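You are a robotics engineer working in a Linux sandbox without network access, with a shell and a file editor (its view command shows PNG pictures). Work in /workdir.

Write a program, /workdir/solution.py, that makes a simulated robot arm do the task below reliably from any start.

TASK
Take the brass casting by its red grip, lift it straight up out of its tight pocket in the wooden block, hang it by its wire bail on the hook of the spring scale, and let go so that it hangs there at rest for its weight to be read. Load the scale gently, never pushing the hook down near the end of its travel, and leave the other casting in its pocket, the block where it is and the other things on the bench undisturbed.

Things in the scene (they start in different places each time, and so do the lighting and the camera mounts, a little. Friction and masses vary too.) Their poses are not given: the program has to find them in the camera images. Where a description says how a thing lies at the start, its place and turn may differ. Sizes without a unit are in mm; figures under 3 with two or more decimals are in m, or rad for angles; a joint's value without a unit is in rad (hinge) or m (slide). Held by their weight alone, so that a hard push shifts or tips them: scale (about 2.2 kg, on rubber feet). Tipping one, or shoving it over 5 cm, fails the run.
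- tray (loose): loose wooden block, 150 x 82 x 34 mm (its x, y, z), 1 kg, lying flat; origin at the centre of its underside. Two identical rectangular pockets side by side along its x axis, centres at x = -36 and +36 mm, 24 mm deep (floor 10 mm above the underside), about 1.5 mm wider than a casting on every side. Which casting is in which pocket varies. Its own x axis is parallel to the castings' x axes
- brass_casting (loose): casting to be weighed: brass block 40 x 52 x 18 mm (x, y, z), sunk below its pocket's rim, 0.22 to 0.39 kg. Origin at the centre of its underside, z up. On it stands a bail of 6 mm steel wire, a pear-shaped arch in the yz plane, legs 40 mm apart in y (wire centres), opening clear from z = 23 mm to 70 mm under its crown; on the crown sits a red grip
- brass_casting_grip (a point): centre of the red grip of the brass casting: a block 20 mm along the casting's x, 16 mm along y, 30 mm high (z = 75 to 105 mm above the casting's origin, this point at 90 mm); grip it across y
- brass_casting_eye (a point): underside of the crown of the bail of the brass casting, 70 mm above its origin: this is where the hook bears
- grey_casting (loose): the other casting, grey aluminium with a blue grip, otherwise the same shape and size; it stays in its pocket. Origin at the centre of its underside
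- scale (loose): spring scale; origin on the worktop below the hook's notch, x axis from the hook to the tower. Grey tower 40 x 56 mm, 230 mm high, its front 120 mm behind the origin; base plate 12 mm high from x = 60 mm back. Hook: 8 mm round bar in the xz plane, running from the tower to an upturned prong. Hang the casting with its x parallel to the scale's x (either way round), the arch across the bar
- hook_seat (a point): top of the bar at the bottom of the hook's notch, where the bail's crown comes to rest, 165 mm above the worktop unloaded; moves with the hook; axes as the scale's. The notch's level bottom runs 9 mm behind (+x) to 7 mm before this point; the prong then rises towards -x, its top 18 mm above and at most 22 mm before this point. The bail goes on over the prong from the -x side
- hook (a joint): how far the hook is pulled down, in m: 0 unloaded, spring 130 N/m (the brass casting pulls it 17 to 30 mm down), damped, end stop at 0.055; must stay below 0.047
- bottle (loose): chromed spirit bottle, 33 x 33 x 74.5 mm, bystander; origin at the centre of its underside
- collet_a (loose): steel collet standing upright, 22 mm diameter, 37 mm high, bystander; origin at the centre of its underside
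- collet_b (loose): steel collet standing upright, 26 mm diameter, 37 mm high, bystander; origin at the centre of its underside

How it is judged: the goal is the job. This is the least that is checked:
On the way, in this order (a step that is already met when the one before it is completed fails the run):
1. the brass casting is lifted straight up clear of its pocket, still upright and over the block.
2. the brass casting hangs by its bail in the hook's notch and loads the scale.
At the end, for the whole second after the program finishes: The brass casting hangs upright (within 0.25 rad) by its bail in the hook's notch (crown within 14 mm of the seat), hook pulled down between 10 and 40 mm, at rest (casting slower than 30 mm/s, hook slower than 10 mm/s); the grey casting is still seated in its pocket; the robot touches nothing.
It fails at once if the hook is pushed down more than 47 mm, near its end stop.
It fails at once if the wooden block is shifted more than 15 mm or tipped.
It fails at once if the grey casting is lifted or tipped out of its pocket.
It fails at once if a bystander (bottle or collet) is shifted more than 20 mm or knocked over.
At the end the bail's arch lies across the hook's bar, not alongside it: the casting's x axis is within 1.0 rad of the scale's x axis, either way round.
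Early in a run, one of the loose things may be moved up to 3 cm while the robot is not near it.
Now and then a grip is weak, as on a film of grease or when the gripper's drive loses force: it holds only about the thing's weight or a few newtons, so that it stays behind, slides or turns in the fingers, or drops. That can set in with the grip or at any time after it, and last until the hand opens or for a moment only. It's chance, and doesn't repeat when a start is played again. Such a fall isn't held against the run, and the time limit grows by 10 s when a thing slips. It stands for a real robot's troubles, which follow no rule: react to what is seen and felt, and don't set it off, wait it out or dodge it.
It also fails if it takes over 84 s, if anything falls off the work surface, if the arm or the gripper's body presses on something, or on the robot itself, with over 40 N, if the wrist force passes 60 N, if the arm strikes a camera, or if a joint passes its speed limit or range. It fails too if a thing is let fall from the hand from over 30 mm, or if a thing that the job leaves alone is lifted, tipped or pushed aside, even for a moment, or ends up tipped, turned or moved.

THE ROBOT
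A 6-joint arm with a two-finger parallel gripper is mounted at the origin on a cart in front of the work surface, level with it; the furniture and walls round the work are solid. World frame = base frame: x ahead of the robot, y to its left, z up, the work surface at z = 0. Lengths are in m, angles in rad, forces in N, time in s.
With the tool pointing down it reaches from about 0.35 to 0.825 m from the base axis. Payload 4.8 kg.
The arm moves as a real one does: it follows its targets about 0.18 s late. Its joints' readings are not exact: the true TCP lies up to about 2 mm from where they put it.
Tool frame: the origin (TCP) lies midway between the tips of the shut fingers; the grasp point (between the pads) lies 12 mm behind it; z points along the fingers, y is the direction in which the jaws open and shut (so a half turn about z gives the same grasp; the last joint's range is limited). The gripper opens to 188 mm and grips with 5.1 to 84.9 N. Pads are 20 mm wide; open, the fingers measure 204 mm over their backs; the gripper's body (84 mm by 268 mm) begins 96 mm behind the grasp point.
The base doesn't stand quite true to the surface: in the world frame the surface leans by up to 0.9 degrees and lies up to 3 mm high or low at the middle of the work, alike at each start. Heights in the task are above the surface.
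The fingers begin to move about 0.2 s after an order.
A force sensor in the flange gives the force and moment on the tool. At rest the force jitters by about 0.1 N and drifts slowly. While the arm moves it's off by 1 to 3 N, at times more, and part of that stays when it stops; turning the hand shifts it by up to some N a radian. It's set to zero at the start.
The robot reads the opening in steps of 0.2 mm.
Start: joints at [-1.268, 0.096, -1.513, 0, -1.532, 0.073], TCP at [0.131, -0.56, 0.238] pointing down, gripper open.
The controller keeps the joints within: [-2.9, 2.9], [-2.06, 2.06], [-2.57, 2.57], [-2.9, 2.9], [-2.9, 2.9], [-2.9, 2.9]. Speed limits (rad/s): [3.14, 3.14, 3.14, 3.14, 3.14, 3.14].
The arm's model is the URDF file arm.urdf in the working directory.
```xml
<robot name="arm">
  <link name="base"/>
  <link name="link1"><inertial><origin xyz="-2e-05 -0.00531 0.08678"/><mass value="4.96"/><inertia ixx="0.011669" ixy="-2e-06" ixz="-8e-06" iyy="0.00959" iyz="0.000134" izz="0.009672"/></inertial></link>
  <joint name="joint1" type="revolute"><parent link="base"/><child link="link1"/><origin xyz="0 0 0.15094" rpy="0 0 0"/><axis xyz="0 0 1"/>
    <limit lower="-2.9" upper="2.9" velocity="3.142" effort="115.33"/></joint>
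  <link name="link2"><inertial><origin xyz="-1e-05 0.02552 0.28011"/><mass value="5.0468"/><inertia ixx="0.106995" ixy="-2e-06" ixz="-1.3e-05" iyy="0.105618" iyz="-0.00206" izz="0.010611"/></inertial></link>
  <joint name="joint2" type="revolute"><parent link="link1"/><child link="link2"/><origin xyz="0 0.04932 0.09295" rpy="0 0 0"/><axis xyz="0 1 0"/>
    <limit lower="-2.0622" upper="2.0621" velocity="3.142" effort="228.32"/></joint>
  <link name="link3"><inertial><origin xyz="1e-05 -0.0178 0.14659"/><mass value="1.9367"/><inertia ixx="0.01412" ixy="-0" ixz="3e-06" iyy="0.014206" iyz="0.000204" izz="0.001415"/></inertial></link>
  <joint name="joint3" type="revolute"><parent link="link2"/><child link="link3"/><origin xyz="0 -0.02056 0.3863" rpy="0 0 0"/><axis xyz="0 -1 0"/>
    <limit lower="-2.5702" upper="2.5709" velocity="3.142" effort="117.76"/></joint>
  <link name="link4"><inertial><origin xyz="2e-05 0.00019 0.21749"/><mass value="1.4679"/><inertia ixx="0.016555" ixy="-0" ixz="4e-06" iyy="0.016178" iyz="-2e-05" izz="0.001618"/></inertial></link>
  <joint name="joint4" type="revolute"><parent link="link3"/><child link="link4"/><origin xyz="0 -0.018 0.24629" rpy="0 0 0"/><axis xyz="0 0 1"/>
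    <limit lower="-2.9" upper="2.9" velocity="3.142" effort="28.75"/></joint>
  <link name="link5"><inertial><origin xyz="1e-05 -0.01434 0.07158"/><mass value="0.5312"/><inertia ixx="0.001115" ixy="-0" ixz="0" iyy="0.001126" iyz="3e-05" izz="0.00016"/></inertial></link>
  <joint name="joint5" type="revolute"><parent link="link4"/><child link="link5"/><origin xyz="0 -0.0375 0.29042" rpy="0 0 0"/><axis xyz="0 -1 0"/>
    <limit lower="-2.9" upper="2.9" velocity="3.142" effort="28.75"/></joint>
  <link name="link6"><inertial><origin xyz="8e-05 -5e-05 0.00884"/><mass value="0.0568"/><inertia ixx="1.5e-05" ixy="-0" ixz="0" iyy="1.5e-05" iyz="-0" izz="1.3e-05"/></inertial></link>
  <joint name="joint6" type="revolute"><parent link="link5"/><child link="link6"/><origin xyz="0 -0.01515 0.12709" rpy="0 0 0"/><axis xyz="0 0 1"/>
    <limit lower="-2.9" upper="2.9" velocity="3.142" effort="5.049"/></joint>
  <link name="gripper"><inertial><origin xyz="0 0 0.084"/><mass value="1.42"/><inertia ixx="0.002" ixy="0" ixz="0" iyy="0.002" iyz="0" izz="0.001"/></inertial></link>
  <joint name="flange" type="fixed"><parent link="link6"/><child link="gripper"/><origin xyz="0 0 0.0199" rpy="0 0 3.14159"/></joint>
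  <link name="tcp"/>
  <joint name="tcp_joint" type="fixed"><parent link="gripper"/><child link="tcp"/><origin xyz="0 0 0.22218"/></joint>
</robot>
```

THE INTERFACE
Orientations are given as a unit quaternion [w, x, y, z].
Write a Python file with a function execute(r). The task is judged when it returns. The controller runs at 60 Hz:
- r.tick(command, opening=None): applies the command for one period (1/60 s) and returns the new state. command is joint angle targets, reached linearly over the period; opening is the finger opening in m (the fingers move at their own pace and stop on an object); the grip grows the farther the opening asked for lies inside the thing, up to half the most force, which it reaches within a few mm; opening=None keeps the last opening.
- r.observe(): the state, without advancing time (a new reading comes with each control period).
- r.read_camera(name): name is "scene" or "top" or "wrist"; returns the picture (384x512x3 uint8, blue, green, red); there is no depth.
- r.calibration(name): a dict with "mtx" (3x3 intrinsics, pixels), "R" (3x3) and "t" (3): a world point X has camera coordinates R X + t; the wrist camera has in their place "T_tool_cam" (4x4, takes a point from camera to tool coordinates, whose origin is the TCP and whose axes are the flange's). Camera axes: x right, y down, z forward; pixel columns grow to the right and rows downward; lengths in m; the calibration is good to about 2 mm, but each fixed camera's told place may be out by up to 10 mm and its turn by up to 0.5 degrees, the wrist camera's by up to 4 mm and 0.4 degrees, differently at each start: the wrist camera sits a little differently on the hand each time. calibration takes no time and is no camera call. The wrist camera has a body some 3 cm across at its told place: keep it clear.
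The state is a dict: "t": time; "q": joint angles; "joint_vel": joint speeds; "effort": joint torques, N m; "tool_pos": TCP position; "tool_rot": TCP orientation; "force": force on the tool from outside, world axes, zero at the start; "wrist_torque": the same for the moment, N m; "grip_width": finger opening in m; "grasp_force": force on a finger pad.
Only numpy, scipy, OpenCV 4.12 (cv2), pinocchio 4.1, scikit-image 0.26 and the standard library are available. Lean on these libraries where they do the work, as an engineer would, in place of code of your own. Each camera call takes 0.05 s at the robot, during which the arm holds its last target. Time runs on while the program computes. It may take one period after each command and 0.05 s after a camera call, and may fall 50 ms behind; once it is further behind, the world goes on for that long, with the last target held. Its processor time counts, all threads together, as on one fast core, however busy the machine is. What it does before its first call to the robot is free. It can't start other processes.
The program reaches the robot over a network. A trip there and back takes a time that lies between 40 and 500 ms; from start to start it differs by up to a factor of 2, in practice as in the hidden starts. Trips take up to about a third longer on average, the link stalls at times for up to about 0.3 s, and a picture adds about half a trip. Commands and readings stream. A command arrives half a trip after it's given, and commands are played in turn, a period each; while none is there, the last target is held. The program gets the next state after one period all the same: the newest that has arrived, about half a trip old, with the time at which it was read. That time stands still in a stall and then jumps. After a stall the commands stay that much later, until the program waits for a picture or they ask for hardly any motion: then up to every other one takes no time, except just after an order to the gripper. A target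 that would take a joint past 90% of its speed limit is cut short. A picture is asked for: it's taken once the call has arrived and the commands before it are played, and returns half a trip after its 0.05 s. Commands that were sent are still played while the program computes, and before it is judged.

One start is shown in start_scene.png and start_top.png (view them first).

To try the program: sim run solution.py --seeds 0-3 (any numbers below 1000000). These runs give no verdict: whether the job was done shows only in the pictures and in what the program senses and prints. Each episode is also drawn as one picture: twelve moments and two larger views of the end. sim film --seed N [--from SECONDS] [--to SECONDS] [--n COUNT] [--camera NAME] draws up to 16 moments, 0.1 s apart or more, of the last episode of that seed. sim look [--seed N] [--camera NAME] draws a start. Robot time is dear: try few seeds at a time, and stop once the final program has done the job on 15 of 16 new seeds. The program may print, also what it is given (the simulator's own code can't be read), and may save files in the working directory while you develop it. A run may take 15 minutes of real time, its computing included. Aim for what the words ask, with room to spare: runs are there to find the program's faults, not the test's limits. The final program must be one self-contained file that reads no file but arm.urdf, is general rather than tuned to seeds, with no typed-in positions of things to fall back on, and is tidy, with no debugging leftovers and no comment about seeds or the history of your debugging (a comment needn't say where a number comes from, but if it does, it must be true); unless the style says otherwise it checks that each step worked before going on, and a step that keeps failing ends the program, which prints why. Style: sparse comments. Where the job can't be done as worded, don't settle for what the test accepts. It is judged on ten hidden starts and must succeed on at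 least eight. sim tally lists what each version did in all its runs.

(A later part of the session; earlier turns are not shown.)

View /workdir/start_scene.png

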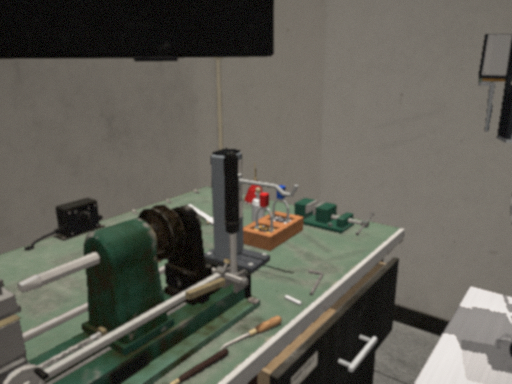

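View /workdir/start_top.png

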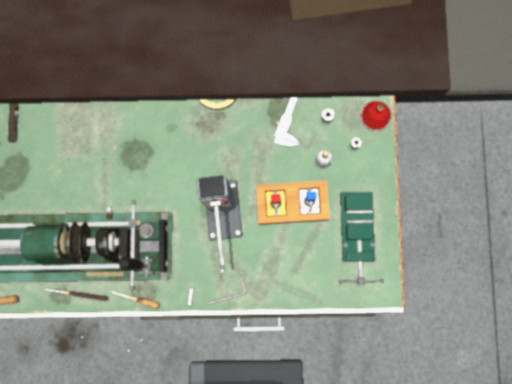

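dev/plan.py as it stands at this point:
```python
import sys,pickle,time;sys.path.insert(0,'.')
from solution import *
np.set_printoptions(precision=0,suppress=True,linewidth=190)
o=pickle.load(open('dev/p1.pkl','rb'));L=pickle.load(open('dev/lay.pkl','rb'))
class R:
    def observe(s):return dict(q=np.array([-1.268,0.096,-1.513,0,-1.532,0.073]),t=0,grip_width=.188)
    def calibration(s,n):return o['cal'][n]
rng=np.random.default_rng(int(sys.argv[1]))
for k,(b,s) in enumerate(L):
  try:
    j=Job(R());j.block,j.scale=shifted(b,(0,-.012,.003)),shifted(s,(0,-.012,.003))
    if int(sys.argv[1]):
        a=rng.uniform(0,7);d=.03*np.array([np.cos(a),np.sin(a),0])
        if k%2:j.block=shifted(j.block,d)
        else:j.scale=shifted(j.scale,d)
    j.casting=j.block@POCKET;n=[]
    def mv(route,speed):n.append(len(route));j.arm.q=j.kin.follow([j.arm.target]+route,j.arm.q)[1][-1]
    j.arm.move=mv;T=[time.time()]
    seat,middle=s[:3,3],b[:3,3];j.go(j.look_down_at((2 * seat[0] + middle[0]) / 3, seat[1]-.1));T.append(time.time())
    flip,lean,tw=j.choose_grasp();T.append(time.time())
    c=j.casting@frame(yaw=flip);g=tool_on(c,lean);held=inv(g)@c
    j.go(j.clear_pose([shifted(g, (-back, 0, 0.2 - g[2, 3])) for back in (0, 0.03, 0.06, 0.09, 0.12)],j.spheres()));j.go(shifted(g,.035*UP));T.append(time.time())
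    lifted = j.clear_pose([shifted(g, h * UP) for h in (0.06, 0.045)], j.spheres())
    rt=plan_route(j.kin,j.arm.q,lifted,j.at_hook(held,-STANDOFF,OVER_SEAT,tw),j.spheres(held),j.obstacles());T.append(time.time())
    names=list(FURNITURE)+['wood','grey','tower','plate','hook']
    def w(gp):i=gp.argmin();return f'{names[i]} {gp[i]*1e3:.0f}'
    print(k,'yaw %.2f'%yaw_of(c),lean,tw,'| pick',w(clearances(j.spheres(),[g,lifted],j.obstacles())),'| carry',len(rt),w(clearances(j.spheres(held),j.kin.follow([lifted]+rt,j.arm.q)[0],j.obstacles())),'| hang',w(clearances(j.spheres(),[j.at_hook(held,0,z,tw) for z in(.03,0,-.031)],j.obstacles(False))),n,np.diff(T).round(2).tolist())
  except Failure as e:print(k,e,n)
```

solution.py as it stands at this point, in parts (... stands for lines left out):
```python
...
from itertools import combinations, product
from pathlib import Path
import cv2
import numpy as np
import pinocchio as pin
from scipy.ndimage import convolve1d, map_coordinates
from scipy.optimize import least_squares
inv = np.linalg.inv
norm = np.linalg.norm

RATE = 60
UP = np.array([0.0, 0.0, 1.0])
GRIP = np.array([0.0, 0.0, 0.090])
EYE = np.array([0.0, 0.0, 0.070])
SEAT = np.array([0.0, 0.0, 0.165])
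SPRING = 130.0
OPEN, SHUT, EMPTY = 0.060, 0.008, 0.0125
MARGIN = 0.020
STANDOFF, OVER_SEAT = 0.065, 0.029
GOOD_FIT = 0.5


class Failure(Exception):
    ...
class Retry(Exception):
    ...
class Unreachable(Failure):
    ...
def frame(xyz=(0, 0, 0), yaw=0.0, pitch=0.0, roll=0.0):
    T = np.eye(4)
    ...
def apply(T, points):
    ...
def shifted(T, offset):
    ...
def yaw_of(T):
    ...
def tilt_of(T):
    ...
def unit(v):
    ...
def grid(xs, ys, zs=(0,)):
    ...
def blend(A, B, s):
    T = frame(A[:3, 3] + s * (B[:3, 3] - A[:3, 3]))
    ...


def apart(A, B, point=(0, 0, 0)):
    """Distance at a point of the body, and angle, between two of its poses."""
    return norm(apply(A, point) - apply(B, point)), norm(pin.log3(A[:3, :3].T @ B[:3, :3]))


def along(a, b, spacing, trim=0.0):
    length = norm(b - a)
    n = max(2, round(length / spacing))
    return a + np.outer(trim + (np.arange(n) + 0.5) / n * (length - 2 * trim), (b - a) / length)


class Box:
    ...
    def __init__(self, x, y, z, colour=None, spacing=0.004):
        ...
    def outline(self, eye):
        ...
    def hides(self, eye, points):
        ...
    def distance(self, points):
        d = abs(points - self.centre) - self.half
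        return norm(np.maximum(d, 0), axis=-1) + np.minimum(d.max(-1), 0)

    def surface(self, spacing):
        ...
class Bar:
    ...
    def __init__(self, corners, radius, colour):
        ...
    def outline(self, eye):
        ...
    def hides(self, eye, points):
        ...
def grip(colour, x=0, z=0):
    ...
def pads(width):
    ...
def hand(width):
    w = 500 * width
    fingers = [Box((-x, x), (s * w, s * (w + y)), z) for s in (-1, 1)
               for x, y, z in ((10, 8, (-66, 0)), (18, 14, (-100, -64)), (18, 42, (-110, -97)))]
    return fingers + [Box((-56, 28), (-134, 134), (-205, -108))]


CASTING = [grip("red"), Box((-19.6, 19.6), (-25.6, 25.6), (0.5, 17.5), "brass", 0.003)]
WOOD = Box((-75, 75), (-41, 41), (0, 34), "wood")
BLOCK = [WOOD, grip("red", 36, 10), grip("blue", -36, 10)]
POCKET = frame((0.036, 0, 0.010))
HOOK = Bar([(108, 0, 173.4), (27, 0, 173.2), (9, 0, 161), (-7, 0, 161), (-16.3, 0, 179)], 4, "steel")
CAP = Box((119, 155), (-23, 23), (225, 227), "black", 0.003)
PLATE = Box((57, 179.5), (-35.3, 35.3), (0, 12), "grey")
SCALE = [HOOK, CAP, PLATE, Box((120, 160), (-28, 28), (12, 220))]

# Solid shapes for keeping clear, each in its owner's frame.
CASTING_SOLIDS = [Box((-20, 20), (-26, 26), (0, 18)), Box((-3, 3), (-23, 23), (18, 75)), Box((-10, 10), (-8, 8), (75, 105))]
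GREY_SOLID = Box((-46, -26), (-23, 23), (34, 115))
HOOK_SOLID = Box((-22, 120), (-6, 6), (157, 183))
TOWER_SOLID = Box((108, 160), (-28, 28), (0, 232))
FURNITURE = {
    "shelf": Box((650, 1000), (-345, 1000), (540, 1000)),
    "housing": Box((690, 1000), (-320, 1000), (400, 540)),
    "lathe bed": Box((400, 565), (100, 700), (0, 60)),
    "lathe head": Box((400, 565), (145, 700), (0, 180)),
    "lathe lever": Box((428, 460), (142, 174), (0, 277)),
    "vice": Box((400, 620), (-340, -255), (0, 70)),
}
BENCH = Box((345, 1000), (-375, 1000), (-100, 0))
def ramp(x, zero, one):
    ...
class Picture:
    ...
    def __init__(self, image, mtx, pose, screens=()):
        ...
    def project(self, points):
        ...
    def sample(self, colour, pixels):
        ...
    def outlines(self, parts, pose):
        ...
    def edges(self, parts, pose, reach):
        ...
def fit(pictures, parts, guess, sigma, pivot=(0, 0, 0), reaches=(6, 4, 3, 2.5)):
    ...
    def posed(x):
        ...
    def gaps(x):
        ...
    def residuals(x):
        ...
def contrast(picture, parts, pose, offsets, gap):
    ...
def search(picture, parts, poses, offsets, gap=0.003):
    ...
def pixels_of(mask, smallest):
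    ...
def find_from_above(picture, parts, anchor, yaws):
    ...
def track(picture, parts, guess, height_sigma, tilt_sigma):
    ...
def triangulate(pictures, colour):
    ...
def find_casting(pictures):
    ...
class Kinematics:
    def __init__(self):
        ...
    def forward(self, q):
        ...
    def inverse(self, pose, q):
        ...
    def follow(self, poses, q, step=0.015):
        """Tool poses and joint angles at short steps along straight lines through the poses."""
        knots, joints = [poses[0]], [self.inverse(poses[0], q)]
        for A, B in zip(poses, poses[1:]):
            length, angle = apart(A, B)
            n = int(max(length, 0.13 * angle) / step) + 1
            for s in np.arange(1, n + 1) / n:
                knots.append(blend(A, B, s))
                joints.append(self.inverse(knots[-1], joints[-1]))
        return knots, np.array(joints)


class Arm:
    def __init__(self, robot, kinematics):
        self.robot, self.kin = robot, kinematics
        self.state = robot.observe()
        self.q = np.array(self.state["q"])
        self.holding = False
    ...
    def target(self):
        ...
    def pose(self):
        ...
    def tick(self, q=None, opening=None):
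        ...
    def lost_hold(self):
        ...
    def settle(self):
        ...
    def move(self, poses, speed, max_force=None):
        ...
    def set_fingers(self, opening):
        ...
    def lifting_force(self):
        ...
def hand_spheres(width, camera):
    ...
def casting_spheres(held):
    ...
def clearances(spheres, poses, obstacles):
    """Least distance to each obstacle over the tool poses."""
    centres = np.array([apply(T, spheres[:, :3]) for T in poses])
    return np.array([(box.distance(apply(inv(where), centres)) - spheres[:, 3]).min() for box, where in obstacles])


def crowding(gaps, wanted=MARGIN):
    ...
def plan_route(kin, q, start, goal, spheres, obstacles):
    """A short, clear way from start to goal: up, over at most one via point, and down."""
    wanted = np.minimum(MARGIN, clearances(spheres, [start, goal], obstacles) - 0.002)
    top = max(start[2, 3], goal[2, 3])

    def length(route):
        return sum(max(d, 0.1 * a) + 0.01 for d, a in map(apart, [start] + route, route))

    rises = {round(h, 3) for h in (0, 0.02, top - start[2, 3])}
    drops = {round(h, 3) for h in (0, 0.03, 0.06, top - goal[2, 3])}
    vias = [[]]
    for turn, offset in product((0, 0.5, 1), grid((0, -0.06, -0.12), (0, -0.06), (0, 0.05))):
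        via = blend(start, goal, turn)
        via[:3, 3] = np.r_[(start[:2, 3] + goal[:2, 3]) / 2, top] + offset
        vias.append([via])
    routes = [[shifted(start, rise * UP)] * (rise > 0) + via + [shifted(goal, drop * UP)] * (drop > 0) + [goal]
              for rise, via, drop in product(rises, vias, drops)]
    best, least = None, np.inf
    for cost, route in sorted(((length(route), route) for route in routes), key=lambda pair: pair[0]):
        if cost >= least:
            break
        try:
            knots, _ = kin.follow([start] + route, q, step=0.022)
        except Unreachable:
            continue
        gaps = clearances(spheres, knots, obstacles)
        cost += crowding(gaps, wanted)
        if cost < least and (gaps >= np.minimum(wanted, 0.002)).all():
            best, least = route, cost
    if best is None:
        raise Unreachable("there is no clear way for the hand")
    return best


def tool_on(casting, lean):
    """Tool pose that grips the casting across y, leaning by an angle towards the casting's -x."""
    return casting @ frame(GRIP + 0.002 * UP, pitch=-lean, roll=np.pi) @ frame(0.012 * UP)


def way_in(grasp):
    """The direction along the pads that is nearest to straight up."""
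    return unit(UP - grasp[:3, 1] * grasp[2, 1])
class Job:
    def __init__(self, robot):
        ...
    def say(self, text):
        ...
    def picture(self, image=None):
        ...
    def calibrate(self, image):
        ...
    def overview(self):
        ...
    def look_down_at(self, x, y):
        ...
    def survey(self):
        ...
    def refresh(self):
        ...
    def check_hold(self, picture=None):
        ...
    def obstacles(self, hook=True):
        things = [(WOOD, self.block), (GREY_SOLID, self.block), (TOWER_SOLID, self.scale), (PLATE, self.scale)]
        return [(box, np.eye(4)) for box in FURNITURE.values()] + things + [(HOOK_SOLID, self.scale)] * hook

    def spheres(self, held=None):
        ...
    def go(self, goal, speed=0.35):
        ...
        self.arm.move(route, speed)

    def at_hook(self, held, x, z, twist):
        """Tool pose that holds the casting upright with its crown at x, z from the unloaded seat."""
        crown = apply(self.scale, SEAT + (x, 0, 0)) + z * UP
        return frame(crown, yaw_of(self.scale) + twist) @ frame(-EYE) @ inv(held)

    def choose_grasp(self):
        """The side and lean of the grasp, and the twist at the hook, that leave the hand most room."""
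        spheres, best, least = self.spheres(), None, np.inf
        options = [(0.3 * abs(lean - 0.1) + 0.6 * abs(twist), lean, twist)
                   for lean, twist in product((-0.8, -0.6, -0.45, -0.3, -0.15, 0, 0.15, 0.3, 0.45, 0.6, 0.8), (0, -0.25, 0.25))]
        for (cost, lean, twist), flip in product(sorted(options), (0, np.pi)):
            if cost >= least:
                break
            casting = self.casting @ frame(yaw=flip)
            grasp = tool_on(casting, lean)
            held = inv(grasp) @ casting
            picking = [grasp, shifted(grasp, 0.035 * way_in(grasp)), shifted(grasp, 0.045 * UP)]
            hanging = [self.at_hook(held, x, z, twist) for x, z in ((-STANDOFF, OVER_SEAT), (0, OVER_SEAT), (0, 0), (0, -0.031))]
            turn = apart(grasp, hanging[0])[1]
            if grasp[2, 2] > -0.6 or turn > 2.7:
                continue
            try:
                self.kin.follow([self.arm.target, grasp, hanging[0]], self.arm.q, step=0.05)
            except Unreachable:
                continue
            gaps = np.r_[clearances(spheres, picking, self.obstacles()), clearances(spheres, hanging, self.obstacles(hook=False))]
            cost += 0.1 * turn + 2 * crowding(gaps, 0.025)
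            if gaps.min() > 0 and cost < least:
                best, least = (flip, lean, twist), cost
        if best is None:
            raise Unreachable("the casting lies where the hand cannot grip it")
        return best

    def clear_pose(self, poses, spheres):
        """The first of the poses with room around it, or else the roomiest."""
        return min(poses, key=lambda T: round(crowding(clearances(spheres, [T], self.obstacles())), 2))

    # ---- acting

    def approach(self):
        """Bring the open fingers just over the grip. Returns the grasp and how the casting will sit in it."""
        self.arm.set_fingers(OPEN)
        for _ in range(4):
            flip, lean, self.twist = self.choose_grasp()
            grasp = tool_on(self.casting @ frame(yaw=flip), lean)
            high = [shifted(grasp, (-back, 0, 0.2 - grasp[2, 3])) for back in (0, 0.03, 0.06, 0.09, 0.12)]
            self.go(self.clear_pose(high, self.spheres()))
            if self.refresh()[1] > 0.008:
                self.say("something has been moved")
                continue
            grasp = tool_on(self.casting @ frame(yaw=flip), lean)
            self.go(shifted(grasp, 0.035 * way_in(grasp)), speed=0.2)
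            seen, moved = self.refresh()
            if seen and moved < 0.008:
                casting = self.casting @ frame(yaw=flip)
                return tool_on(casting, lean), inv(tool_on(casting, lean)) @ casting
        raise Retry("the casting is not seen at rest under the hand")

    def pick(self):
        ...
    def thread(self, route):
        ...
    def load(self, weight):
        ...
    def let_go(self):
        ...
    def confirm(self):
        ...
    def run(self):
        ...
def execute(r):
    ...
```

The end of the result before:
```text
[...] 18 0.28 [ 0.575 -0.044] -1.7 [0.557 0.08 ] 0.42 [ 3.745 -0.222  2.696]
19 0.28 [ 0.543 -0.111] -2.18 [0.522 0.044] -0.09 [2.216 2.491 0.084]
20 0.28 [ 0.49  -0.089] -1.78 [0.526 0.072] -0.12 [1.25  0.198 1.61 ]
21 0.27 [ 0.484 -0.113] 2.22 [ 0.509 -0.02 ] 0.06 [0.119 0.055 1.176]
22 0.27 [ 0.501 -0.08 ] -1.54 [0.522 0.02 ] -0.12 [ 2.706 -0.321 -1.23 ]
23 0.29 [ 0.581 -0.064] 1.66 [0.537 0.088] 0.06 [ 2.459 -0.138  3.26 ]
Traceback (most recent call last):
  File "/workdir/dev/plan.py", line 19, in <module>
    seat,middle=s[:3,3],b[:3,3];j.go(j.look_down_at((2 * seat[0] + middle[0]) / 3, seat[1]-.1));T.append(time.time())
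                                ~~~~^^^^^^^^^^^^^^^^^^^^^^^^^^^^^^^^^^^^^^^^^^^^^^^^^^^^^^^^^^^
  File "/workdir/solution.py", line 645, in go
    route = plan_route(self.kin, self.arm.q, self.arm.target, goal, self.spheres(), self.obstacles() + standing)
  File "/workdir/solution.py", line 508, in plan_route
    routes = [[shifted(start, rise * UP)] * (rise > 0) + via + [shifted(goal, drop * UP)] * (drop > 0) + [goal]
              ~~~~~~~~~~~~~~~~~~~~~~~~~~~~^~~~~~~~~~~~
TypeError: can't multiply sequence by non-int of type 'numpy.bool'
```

```bash
cd /workdir; sed -i 's/\* (rise > 0)/* bool(rise)/; s/\* (drop > 0)/* bool(drop)/' solution.py; wc -l solution.py; grep -n '^def \|^class ' solution.py | awk '{print $2}' | cut -d'(' -f1 | sort | uniq -d; OMP_NUM_THREADS=1 python3 dev/plan.py 0;OMP_NUM_THREADS=1 python3 dev/plan.py 1
```

```text
778 solution.py
0 yaw 0.32 0.15 0 | pick hook 44 | carry 1 hook 27 | hang lathe lever 29 [1, 1, 1] [0.03, 0.0, 0.03, 0.02]
1 the casting lies where the hand cannot grip it [1]
2 yaw -0.66 0.15 0 | pick hook 29 | carry 2 grey 23 | hang lathe lever 37 [1, 1, 1] [0.04, 0.04, 0.03, 0.31]
3 yaw -0.26 0 0 | pick hook 16 | carry 3 hook 19 | hang lathe lever 27 [1, 1, 1] [0.03, 0.1, 0.03, 0.95]
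4 the casting lies where the hand cannot grip it [1]
5 yaw -1.72 -0.15 -0.25 | pick grey 50 | carry 1 hook 21 | hang shelf 29 [1, 1, 1] [0.04, 0.18, 0.04, 0.02]
6 yaw -0.26 0 0 | pick tower 26 | carry 3 hook 21 | hang lathe lever 36 [1, 1, 1] [0.03, 0.01, 0.03, 0.96]
7 yaw 1.50 0.15 -0.25 | pick shelf 20 | carry 1 lathe lever 18 | hang lathe lever 22 [1, 1, 1] [0.04, 0.2, 0.04, 0.02]
8 yaw -1.70 0.15 0 | pick grey 50 | carry 2 hook 18 | hang lathe lever 37 [1, 1, 1] [0.04, 0.04, 0.04, 0.64]
9 yaw -0.92 0.15 0 | pick hook 46 | carry 2 hook 25 | hang lathe lever 31 [1, 1, 1] [0.04, 0.03, 0.03, 0.03]
10 yaw -3.00 -0.3 0 | pick hook 22 | carry 3 grey 21 | hang shelf 29 [1, 1, 1] [0.03, 0.15, 0.04, 1.22]
11 yaw 1.82 0.6 0.25 | pick grey 27 | carry 1 hook 25 | hang lathe lever 29 [1, 1, 1] [0.04, 0.21, 0.04, 0.02]
12 yaw 1.18 -0.15 0 | pick grey 51 | carry 2 hook 18 | hang shelf 24 [1, 1, 1] [0.04, 0.08, 0.04, 0.04]
13 yaw 2.06 0.15 -0.25 | pick hook 9 | carry 1 hook 25 | hang lathe lever 18 [1, 1, 1] [0.04, 0.2, 0.04, 0.02]
14 yaw 1.26 -0.15 0 | pick tower 38 | carry 2 hook 24 | hang lathe lever 32 [1, 1, 1] [0.03, 0.1, 0.04, 0.03]
15 yaw -1.38 0 -0.25 | pick grey 52 | carry 2 hook 17 | hang lathe head 18 [1, 1, 1] [0.04, 0.21, 0.04, 0.53]
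16 yaw 0.94 0 -0.25 | pick housing 43 | carry 1 hook 25 | hang lathe lever 25 [1, 1, 1] [0.04, 0.12, 0.04, 0.02]
17 yaw 1.04 0.15 0 | pick grey 51 | carry 3 hook 27 | hang lathe lever 53 [1, 1, 1] [0.03, 0.04, 0.04, 0.28]
18 yaw 1.44 0 -0.25 | pick shelf 31 | carry 2 grey 23 | hang lathe lever 23 [1, 1, 1] [0.04, 0.17, 0.04, 0.06]
19 yaw 0.96 -0.15 0 | pick shelf 48 | carry 2 hook 23 | hang shelf 24 [1, 1, 1] [0.04, 0.08, 0.03, 0.06]
20 yaw -1.78 0 -0.25 | pick grey 52 | carry 2 grey 19 | hang lathe lever 35 [1, 1, 1] [0.04, 0.17, 0.04, 0.15]
21 yaw -0.92 -0.15 0 | pick hook 12 | carry 1 hook 23 | hang shelf 37 [1, 1, 1] [0.03, 0.19, 0.04, 0.02]
22 yaw -1.54 0 0 | pick tower 35 | carry 2 hook 22 | hang lathe lever 22 [1, 1, 1] [0.04, 0.08, 0.04, 0.57]
23 yaw -1.48 0 -0.25 | pick shelf 23 | carry 2 shelf 23 | hang lathe head 30 [1, 1, 1] [0.04, 0.18, 0.04, 0.04]
0 yaw 0.32 0.3 0 | pick hook 32 | carry 1 hook 27 | hang grey 70 [1, 1, 1] [0.03, 0.01, 0.03, 0.02]
1 yaw -0.28 0.3 0.25 | pick hook 0 | carry 2 hook 23 | hang lathe lever 5 [1, 1, 1] [0.04, 0.12, 0.04, 0.05]
2 yaw -0.66 0.15 0 | pick hook 43 | carry 3 hook 21 | hang lathe lever 22 [1, 1, 1] [0.04, 0.05, 0.04, 0.3]
3 yaw -0.26 0.15 -0.25 | pick hook 6 | carry 3 grey 20 | hang lathe lever 23 [1, 1, 1] [0.04, 0.1, 0.03, 2.2]
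4 yaw -0.18 0.6 0.25 | pick hook 17 | carry 3 hook 20 | hang lathe lever 28 [1, 1, 1] [0.03, 0.1, 0.03, 0.85]
5 yaw -1.72 -0.15 -0.25 | pick grey 50 | carry 1 hook 23 | hang shelf 29 [1, 1, 1] [0.03, 0.18, 0.04, 0.02]
6 yaw -0.26 0.15 0 | pick hook 28 | carry 1 grey 17 | hang lathe lever 47 [1, 1, 1] [0.03, 0.0, 0.03, 0.09]
7 yaw 1.50 0 -0.25 | pick housing 42 | carry 2 hook 20 | hang lathe head 31 [1, 1, 1] [0.04, 0.17, 0.04, 0.03]
8 yaw -1.70 0.15 0 | pick tower 28 | carry 3 hook 21 | hang lathe lever 27 [1, 1, 1] [0.04, 0.04, 0.04, 0.87]
9 yaw -0.92 0.15 0 | pick hook 41 | carry 2 hook 22 | hang lathe lever 31 [1, 1, 1] [0.04, 0.03, 0.04, 0.03]
10 yaw 0.14 0 0 | pick hook 15 | carry 3 hook 20 | hang lathe lever 39 [1, 1, 1] [0.04, 0.16, 0.04, 0.79]
11 yaw 1.82 0.6 0.25 | pick grey 27 | carry 1 hook 25 | hang lathe lever 29 [1, 1, 1] [0.04, 0.21, 0.04, 0.02]
12 yaw 1.18 -0.15 0 | pick tower 46 | carry 2 hook 22 | hang lathe lever 5 [1, 1, 1] [0.04, 0.22, 0.04, 0.06]
13 yaw -1.08 0 -0.25 | pick hook 15 | carry 1 hook 20 | hang lathe lever 35 [1, 1, 1] [0.04, 0.22, 0.04, 0.02]
14 yaw -1.88 -0.15 -0.25 | pick grey 50 | carry 1 hook 16 | hang lathe lever 33 [1, 1, 1] [0.04, 0.2, 0.04, 0.03]
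15 yaw -1.38 0 -0.25 | pick grey 52 | carry 2 hook 19 | hang lathe head 18 [1, 1, 1] [0.04, 0.22, 0.04, 0.42]
16 yaw 0.94 0.15 -0.25 | pick housing 47 | carry 1 lathe lever 22 | hang lathe lever 27 [1, 1, 1] [0.04, 0.12, 0.04, 0.02]
17 yaw 1.04 0.15 0 | pick grey 51 | carry 3 hook 27 | hang lathe lever 53 [1, 1, 1] [0.03, 0.04, 0.04, 0.34]
18 yaw 1.44 0 -0.25 | pick shelf 31 | carry 2 grey 20 | hang lathe head 8 [1, 1, 1] [0.04, 0.24, 0.04, 0.08]
19 yaw 0.96 -0.15 0 | pick grey 50 | carry 2 hook 24 | hang shelf 24 [1, 1, 1] [0.04, 0.09, 0.04, 0.06]
20 yaw 1.36 0 0 | pick grey 52 | carry 2 hook 24 | hang lathe lever 38 [1, 1, 1] [0.04, 0.07, 0.04, 0.23]
21 yaw -0.92 0.45 0 | pick hook 6 | carry 1 hook 21 | hang grey 42 [1, 1, 1] [0.04, 0.23, 0.04, 0.02]
22 yaw -1.54 0 -0.25 | pick tower 24 | carry 2 hook 21 | hang lathe lever 27 [1, 1, 1] [0.04, 0.17, 0.04, 0.22]
23 yaw 1.66 0 -0.25 | pick shelf 4 | carry 2 shelf 4 | hang lathe head 30 [1, 1, 1] [0.04, 0.23, 0.04, 0.07]
```

```bash
cd /workdir; python3 - <<'E'
v=open('solution.py').read()
v=v.replace("return fingers + [Box((-56, 28), (-134, 134), (-205, -108))]","return fingers + [Box((-28, 28), (-134, 134), (-205, -108)), Box((-58, -28), (-18, 18), (-145, -92))]")
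v=v.replace("OPEN, SHUT, EMPTY = 0.060","OPEN, SHUT, EMPTY = 0.046")
v=v.replace('''HOOK_SOLID = Box((-22, 120), (-6, 6), (157, 183))
TOWER_SOLID = Box((108, 160), (-28, 28), (0, 232))''','''HOOK_SOLIDS = [Box((-22, -8), (-6, 6), (157, 183)), Box((-8, 120), (-6, 6), (157, 178))]
TOWER_SOLIDS = [Box((118, 160), (-28, 28), (0, 231)), Box((106, 118), (-14, 14), (160, 188))]''')
v=v.replace('''        things = [(WOOD, self.block), (GREY_SOLID, self.block), (TOWER_SOLID, self.scale), (PLATE, self.scale)]
        return [(box, np.eye(4)) for box in FURNITURE.values()] + things + [(HOOK_SOLID, self.scale)] * hook''','''        owners = [(FURNITURE.values(), np.eye(4)), ([WOOD, GREY_SOLID], self.block),
                  ([PLATE] + TOWER_SOLIDS + HOOK_SOLIDS * hook, self.scale)]
        return [(box, where) for boxes, where in owners for box in boxes]''')
v=v.replace('''def tool_on(casting, lean):
    """Tool pose that grips the casting across y, leaning by an angle towards the casting's -x."""
    return casting @ frame(GRIP + 0.002 * UP, pitch=-lean, roll=np.pi) @ frame(0.012 * UP)''','''def tool_on(lean, rise):
    """Tool pose on the casting: across y, a little above the grip's centre, leaning towards the casting's -x."""
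    return frame(GRIP + rise * UP, pitch=-lean, roll=np.pi) @ frame(0.012 * UP)''')
i=v.index("    def choose_grasp(");j=v.index("    def clear_pose(")
v=v[:i]+'''    def choose_grasp(self):
        """The grasp and the twist at the hook that leave the hand most room.

        Returns the half turn of the casting's frame that goes with it, the casting's pose in the hand and the twist."""
        spheres, best, least = self.spheres(), None, np.inf
        leans, twists = (-0.8, -0.6, -0.45, -0.3, -0.15, 0, 0.15, 0.3, 0.45, 0.6, 0.8), (0, -0.22, 0.22, -0.44, 0.44)
        options = sorted((0.3 * abs(lean - 0.1) + 2 * twist ** 2 + 50 * rise, lean, rise, twist)
                         for lean, rise, twist in product(leans, (0.002, 0.008), twists))
        for (cost, lean, rise, twist), flip in product(options, (frame(), frame(yaw=np.pi))):
            if cost >= least:
                break
            held = inv(tool_on(lean, rise))
            grasp = self.casting @ flip @ inv(held)
            picking = [grasp, shifted(grasp, 0.035 * way_in(grasp)), shifted(grasp, 0.045 * UP)]
            hanging = [self.at_hook(held, x, z, twist) for x, z in ((-STANDOFF, OVER_SEAT), (0, OVER_SEAT), (0, 0), (0, -0.031))]
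            turn = apart(grasp, hanging[0])[1]
            if grasp[2, 2] > -0.6 or turn > 2.7:
                continue
            gaps = np.r_[clearances(spheres, picking, self.obstacles()), clearances(spheres, hanging, self.obstacles(hook=False))]
            cost += 0.1 * turn + 2 * crowding(gaps) + 0.02 * np.sum(0.01 / np.maximum(gaps, 0.0005)) ** 2
            if gaps.min() > 0 and cost < least and self.kin.reaches([self.arm.target, grasp, hanging[0]], self.arm.q):
                best, least = (flip, held, twist), cost
        if best is None:
            raise Unreachable("the casting lies where the hand cannot grip it")
        return best

'''.replace(" + 0.02 * np.sum(0.01 / np.maximum(gaps, 0.0005)) ** 2"," + 0.005 / max(gaps.min(), 1e-4)")+v[j:]
v=v.replace('''        return knots, np.array(joints)
''','''        return knots, np.array(joints)

    def reaches(self, poses, q):
        try:
            self.follow(poses, q, step=0.05)
        except Unreachable:
            return False
        return True
''')
v=v.replace('''            flip, lean, self.twist = self.choose_grasp()
            grasp = tool_on(self.casting @ frame(yaw=flip), lean)
''','''            flip, held, self.twist = self.choose_grasp()
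            grasp = self.casting @ flip @ inv(held)
''').replace("grasp = tool_on(self.casting @ frame(yaw=flip), lean)","grasp = self.casting @ flip @ inv(held)").replace('''                casting = self.casting @ frame(yaw=flip)
                return tool_on(casting, lean), inv(tool_on(casting, lean)) @ casting''','''                return self.casting @ flip @ inv(held), held''')
# cheaper route search: test clearance before reach
v=v.replace('''        try:
            knots, _ = kin.follow([start] + route, q, step=0.022)
        except Unreachable:
            continue
        gaps = clearances(spheres, knots, obstacles)
        cost += crowding(gaps, wanted)
        if cost < least and (gaps >= np.minimum(wanted, 0.002)).all():''','''        gaps = np.min([leg_gaps(A, B) for A, B in zip([start] + route, route)], axis=0)
        cost += crowding(gaps, wanted)
        if cost < least and (gaps >= np.minimum(wanted, 0.002)).all() and kin.reaches([start] + route, q):''')
v=v.replace('''    rises = {''','''    def leg_gaps(A, B):
        key = A.tobytes() + B.tobytes()
        if key not in legs:
            legs[key] = clearances(spheres, between(A, B, 0.018), obstacles)
        return legs[key]

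    rises = {''').replace("    top = max(start[2, 3], goal[2, 3])\n","    top, legs = max(start[2, 3], goal[2, 3]), {}\n")
v=v.replace('''def along(a, b''','''def between(A, B, step):
    """Poses at short steps after A, up to B."""
    length, angle = apart(A, B)
    n = int(max(length, 0.13 * angle) / step) + 1
    return [blend(A, B, k / n) for k in range(1, n + 1)]


def along(a, b''',1)
v=v.replace('''            length, angle = apart(A, B)
            n = int(max(length, 0.13 * angle) / step) + 1
            for s in np.arange(1, n + 1) / n:
                knots.append(blend(A, B, s))
                joints.append(self.inverse(knots[-1], joints[-1]))''','''            for pose in between(A, B, step):
                knots.append(pose)
                joints.append(self.inverse(pose, joints[-1]))''')
v=v.replace('''    centres = np.array([apply(T, spheres[:, :3]) for T in poses])
    return np.array([(box.distance(apply(inv(where), centres)) - spheres[:, 3]).min() for box, where in obstacles])''','''    centres = np.vstack([apply(T, spheres[:, :3]) for T in poses])
    radii = np.tile(spheres[:, 3], len(poses))
    return np.array([(box.distance(apply(inv(where), centres)) - radii).min() for box, where in obstacles])''')
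v=v.replace('''        d = abs(points - self.centre) - self.half
        return norm(np.maximum(d, 0), axis=-1) + np.minimum(d.max(-1), 0)''','''        d = np.array([abs(points[:, k] - self.centre[k]) - self.half[k] for k in range(3)])
        return norm(np.maximum(d, 0), axis=0) + np.minimum(d.max(0), 0)''')
open('solution.py','w').write(v)
p=open('dev/plan.py').read()
p=p.replace("flip,lean,tw=j.choose_grasp()","flip,held,tw=j.choose_grasp()").replace("c=j.casting@frame(yaw=flip);g=tool_on(c,lean);held=inv(g)@c","c=j.casting@flip;g=c@inv(held);lean=round(np.arcsin(inv(held)[0,2]),2),round(apply(inv(held),[0,0,-.012])[2],3)").replace("'tower','plate','hook'","'plate','tower','carr','prong','bar'").replace(",lean,tw,",",*lean,tw,")
open('dev/plan.py','w').write(p)
E
OMP_NUM_THREADS=1 python3 dev/plan.py 0;OMP_NUM_THREADS=1 python3 dev/plan.py 1; sed -n 1,30p solution.py | cat -A | head -20
```

```text
0 yaw 0.32 0.3 0.092 0 | pick grey 49 | carry 1 prong 27 | hang lathe lever 43 [1, 1, 1] [0.03, 0.02, 0.03, 0.02]
1 yaw -0.28 0.15 0.092 -0.44 | pick bar 15 | carry 2 prong 22 | hang lathe lever 20 [1, 1, 1] [0.03, 0.18, 0.03, 0.03]
2 yaw -0.66 0.15 0.092 0 | pick grey 49 | carry 2 grey 23 | hang lathe lever 37 [1, 1, 1] [0.03, 0.06, 0.03, 0.1]
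3 yaw -0.26 0.0 0.092 0 | pick carr 21 | carry 3 prong 19 | hang lathe lever 53 [1, 1, 1] [0.03, 0.03, 0.03, 0.18]
4 yaw -0.18 0.3 0.092 0.44 | pick tower 9 | carry 3 prong 21 | hang lathe lever 13 [1, 1, 1] [0.03, 0.18, 0.03, 0.16]
5 yaw 1.42 -0.15 0.092 0 | pick grey 50 | carry 2 prong 25 | hang shelf 29 [1, 1, 1] [0.03, 0.08, 0.03, 0.02]
6 yaw -0.26 0.15 0.092 0 | pick bar 34 | carry 3 prong 21 | hang lathe lever 46 [1, 1, 1] [0.03, 0.02, 0.03, 0.18]
7 yaw 1.50 0.15 0.092 0 | pick shelf 20 | carry 1 shelf 20 | hang lathe lever 27 [1, 1, 1] [0.03, 0.08, 0.03, 0.02]
8 yaw -1.70 0.0 0.092 0 | pick grey 52 | carry 2 grey 17 | hang lathe lever 67 [1, 1, 1] [0.03, 0.07, 0.03, 0.18]
9 yaw -0.92 0.15 0.092 0 | pick grey 50 | carry 1 prong 27 | hang lathe head 50 [1, 1, 1] [0.03, 0.07, 0.03, 0.02]
10 yaw 0.14 0.15 0.092 0 | pick bar 23 | carry 3 prong 17 | hang lathe lever 24 [1, 1, 1] [0.03, 0.06, 0.03, 0.25]
11 yaw -1.32 -0.15 0.092 -0.22 | pick grey 49 | carry 1 prong 20 | hang lathe lever 36 [1, 1, 1] [0.03, 0.12, 0.03, 0.02]
12 yaw 1.18 0.0 0.092 0 | pick housing 51 | carry 2 lathe lever 23 | hang lathe lever 40 [1, 1, 1] [0.03, 0.08, 0.03, 0.02]
13 yaw 2.06 0.3 0.092 -0.22 | pick bar 21 | carry 1 lathe lever 25 | hang lathe lever 23 [1, 1, 1] [0.03, 0.19, 0.03, 0.02]
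14 yaw 1.26 0.0 0.092 0 | pick grey 52 | carry 1 lathe lever 23 | hang lathe lever 45 [1, 1, 1] [0.03, 0.06, 0.03, 0.02]
15 yaw 1.76 0.0 0.092 0.22 | pick grey 52 | carry 3 prong 23 | hang lathe head 25 [1, 1, 1] [0.03, 0.18, 0.03, 0.06]
16 yaw 0.94 0.0 0.092 0 | pick housing 43 | carry 1 prong 27 | hang lathe lever 20 [1, 1, 1] [0.03, 0.07, 0.03, 0.02]
17 yaw 1.04 0.15 0.092 0 | pick grey 50 | carry 3 prong 27 | hang housing 62 [1, 1, 1] [0.03, 0.05, 0.03, 0.08]
18 yaw 1.44 0.0 0.092 -0.22 | pick shelf 31 | carry 2 grey 22 | hang housing 42 [1, 1, 1] [0.03, 0.09, 0.03, 0.04]
19 yaw 0.96 0.0 0.092 0 | pick grey 52 | carry 2 prong 23 | hang lathe lever 44 [1, 1, 1] [0.03, 0.06, 0.03, 0.03]
20 yaw 1.36 0.0 0.092 0 | pick grey 52 | carry 2 grey 20 | hang lathe lever 47 [1, 1, 1] [0.03, 0.08, 0.03, 0.06]
21 yaw -0.92 -0.15 0.092 0 | pick bar 18 | carry 1 prong 23 | hang shelf 37 [1, 1, 1] [0.03, 0.15, 0.03, 0.02]
22 yaw -1.54 0.0 0.092 0 | pick grey 52 | carry 2 prong 22 | hang grey 37 [1, 1, 1] [0.03, 0.07, 0.03, 0.12]
23 yaw -1.48 0.0 0.092 0 | pick shelf 23 | carry 2 shelf 23 | hang lathe head 38 [1, 1, 1] [0.03, 0.09, 0.03, 0.04]
0 yaw 0.32 0.3 0.092 0 | pick prong 32 | carry 1 prong 27 | hang lathe lever 72 [1, 1, 1] [0.03, 0.03, 0.03, 0.02]
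1 yaw -0.28 0.3 0.098 0.44 | pick tower 9 | carry 2 prong 22 | hang lathe lever 22 [1, 1, 1] [0.03, 0.19, 0.03, 0.03]
2 yaw -0.66 0.15 0.092 0 | pick grey 49 | carry 3 prong 21 | hang lathe lever 23 [1, 1, 1] [0.03, 0.08, 0.03, 0.09]
3 yaw -0.26 0.15 0.098 0 | pick tower 19 | carry 3 prong 14 | hang lathe lever 38 [1, 1, 1] [0.03, 0.1, 0.03, 0.24]
4 yaw -0.18 0.6 0.092 0.22 | pick grey 23 | carry 3 grey 22 | hang lathe lever 26 [1, 1, 1] [0.03, 0.1, 0.03, 0.18]
5 yaw 1.42 -0.15 0.092 0 | pick grey 50 | carry 2 prong 27 | hang shelf 29 [1, 1, 1] [0.03, 0.09, 0.03, 0.02]
6 yaw -0.26 0.15 0.092 0 | pick prong 31 | carry 2 grey 17 | hang lathe head 70 [1, 1, 1] [0.03, 0.02, 0.03, 0.03]
7 yaw 1.50 0.0 0.092 0 | pick housing 42 | carry 2 housing 22 | hang lathe head 37 [1, 1, 1] [0.03, 0.07, 0.03, 0.02]
8 yaw -1.70 0.0 0.092 0 | pick grey 52 | carry 2 grey 18 | hang grey 66 [1, 1, 1] [0.03, 0.06, 0.03, 0.16]
9 yaw -0.92 0.15 0.092 0 | pick grey 50 | carry 1 prong 27 | hang lathe head 50 [1, 1, 1] [0.03, 0.06, 0.03, 0.02]
10 yaw 0.14 0.0 0.092 0 | pick prong 17 | carry 3 prong 20 | hang lathe lever 66 [1, 1, 1] [0.03, 0.09, 0.03, 0.15]
11 yaw -1.32 -0.15 0.092 -0.22 | pick grey 49 | carry 1 prong 25 | hang lathe lever 36 [1, 1, 1] [0.03, 0.12, 0.03, 0.02]
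12 yaw 1.18 0.0 0.092 0 | pick housing 51 | carry 2 lathe lever 21 | hang lathe lever 18 [1, 1, 1] [0.03, 0.23, 0.03, 0.03]
13 yaw -1.08 0.0 0.092 0 | pick bar 20 | carry 1 prong 22 | hang lathe lever 36 [1, 1, 1] [0.03, 0.09, 0.03, 0.02]
14 yaw 1.26 -0.15 0.092 0 | pick grey 50 | carry 2 prong 22 | hang lathe lever 39 [1, 1, 1] [0.03, 0.08, 0.03, 0.02]
15 yaw 1.76 0.0 0.092 0.22 | pick grey 52 | carry 3 prong 25 | hang lathe head 25 [1, 1, 1] [0.03, 0.19, 0.04, 0.06]
16 yaw 0.94 0.15 0.092 0 | pick housing 47 | carry 1 lathe lever 27 | hang lathe lever 27 [1, 1, 1] [0.03, 0.05, 0.03, 0.02]
17 yaw 1.04 0.15 0.092 0 | pick grey 50 | carry 3 prong 27 | hang housing 62 [1, 1, 1] [0.03, 0.05, 0.03, 0.08]
18 yaw 1.44 0.0 0.092 0 | pick shelf 31 | carry 2 grey 19 | hang lathe head 15 [1, 1, 1] [0.03, 0.18, 0.03, 0.04]
19 yaw 0.96 0.0 0.092 0 | pick grey 52 | carry 2 prong 24 | hang lathe lever 44 [1, 1, 1] [0.03, 0.06, 0.03, 0.03]
20 yaw 1.36 0.0 0.092 0 | pick grey 52 | carry 2 prong 24 | hang housing 58 [1, 1, 1] [0.03, 0.07, 0.03, 0.07]
21 yaw -0.92 0.6 0.092 0 | pick prong 16 | carry 1 prong 21 | hang lathe lever 43 [1, 1, 1] [0.03, 0.19, 0.03, 0.02]
22 yaw -1.54 -0.15 0.092 0 | pick grey 50 | carry 2 prong 26 | hang grey 32 [1, 1, 1] [0.03, 0.09, 0.03, 0.06]
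23 yaw -1.48 0.15 0.092 0 | pick shelf 10 | carry 2 shelf 10 | hang lathe lever 26 [1, 1, 1] [0.03, 0.26, 0.03, 0.04]
"""Lift the brass casting out of its pocket and hang it on the spring scale."""$
from itertools import combinations, product$
from pathlib import Path$
$
import cv2$
import numpy as np$
import pinocchio as pin$
from scipy.ndimage import convolve1d, map_coordinates$
from scipy.optimize import least_squares$
$
inv = np.linalg.inv$
norm = np.linalg.norm$
$
RATE = 60$
UP = np.array([0.0, 0.0, 1.0])$
GRIP = np.array([0.0, 0.0, 0.090])$
EYE = np.array([0.0, 0.0, 0.070])$
SEAT = np.array([0.0, 0.0, 0.165])$
SPRING = 130.0$
OPEN, SHUT, EMPTY = 0.046, 0.008, 0.0125$
```

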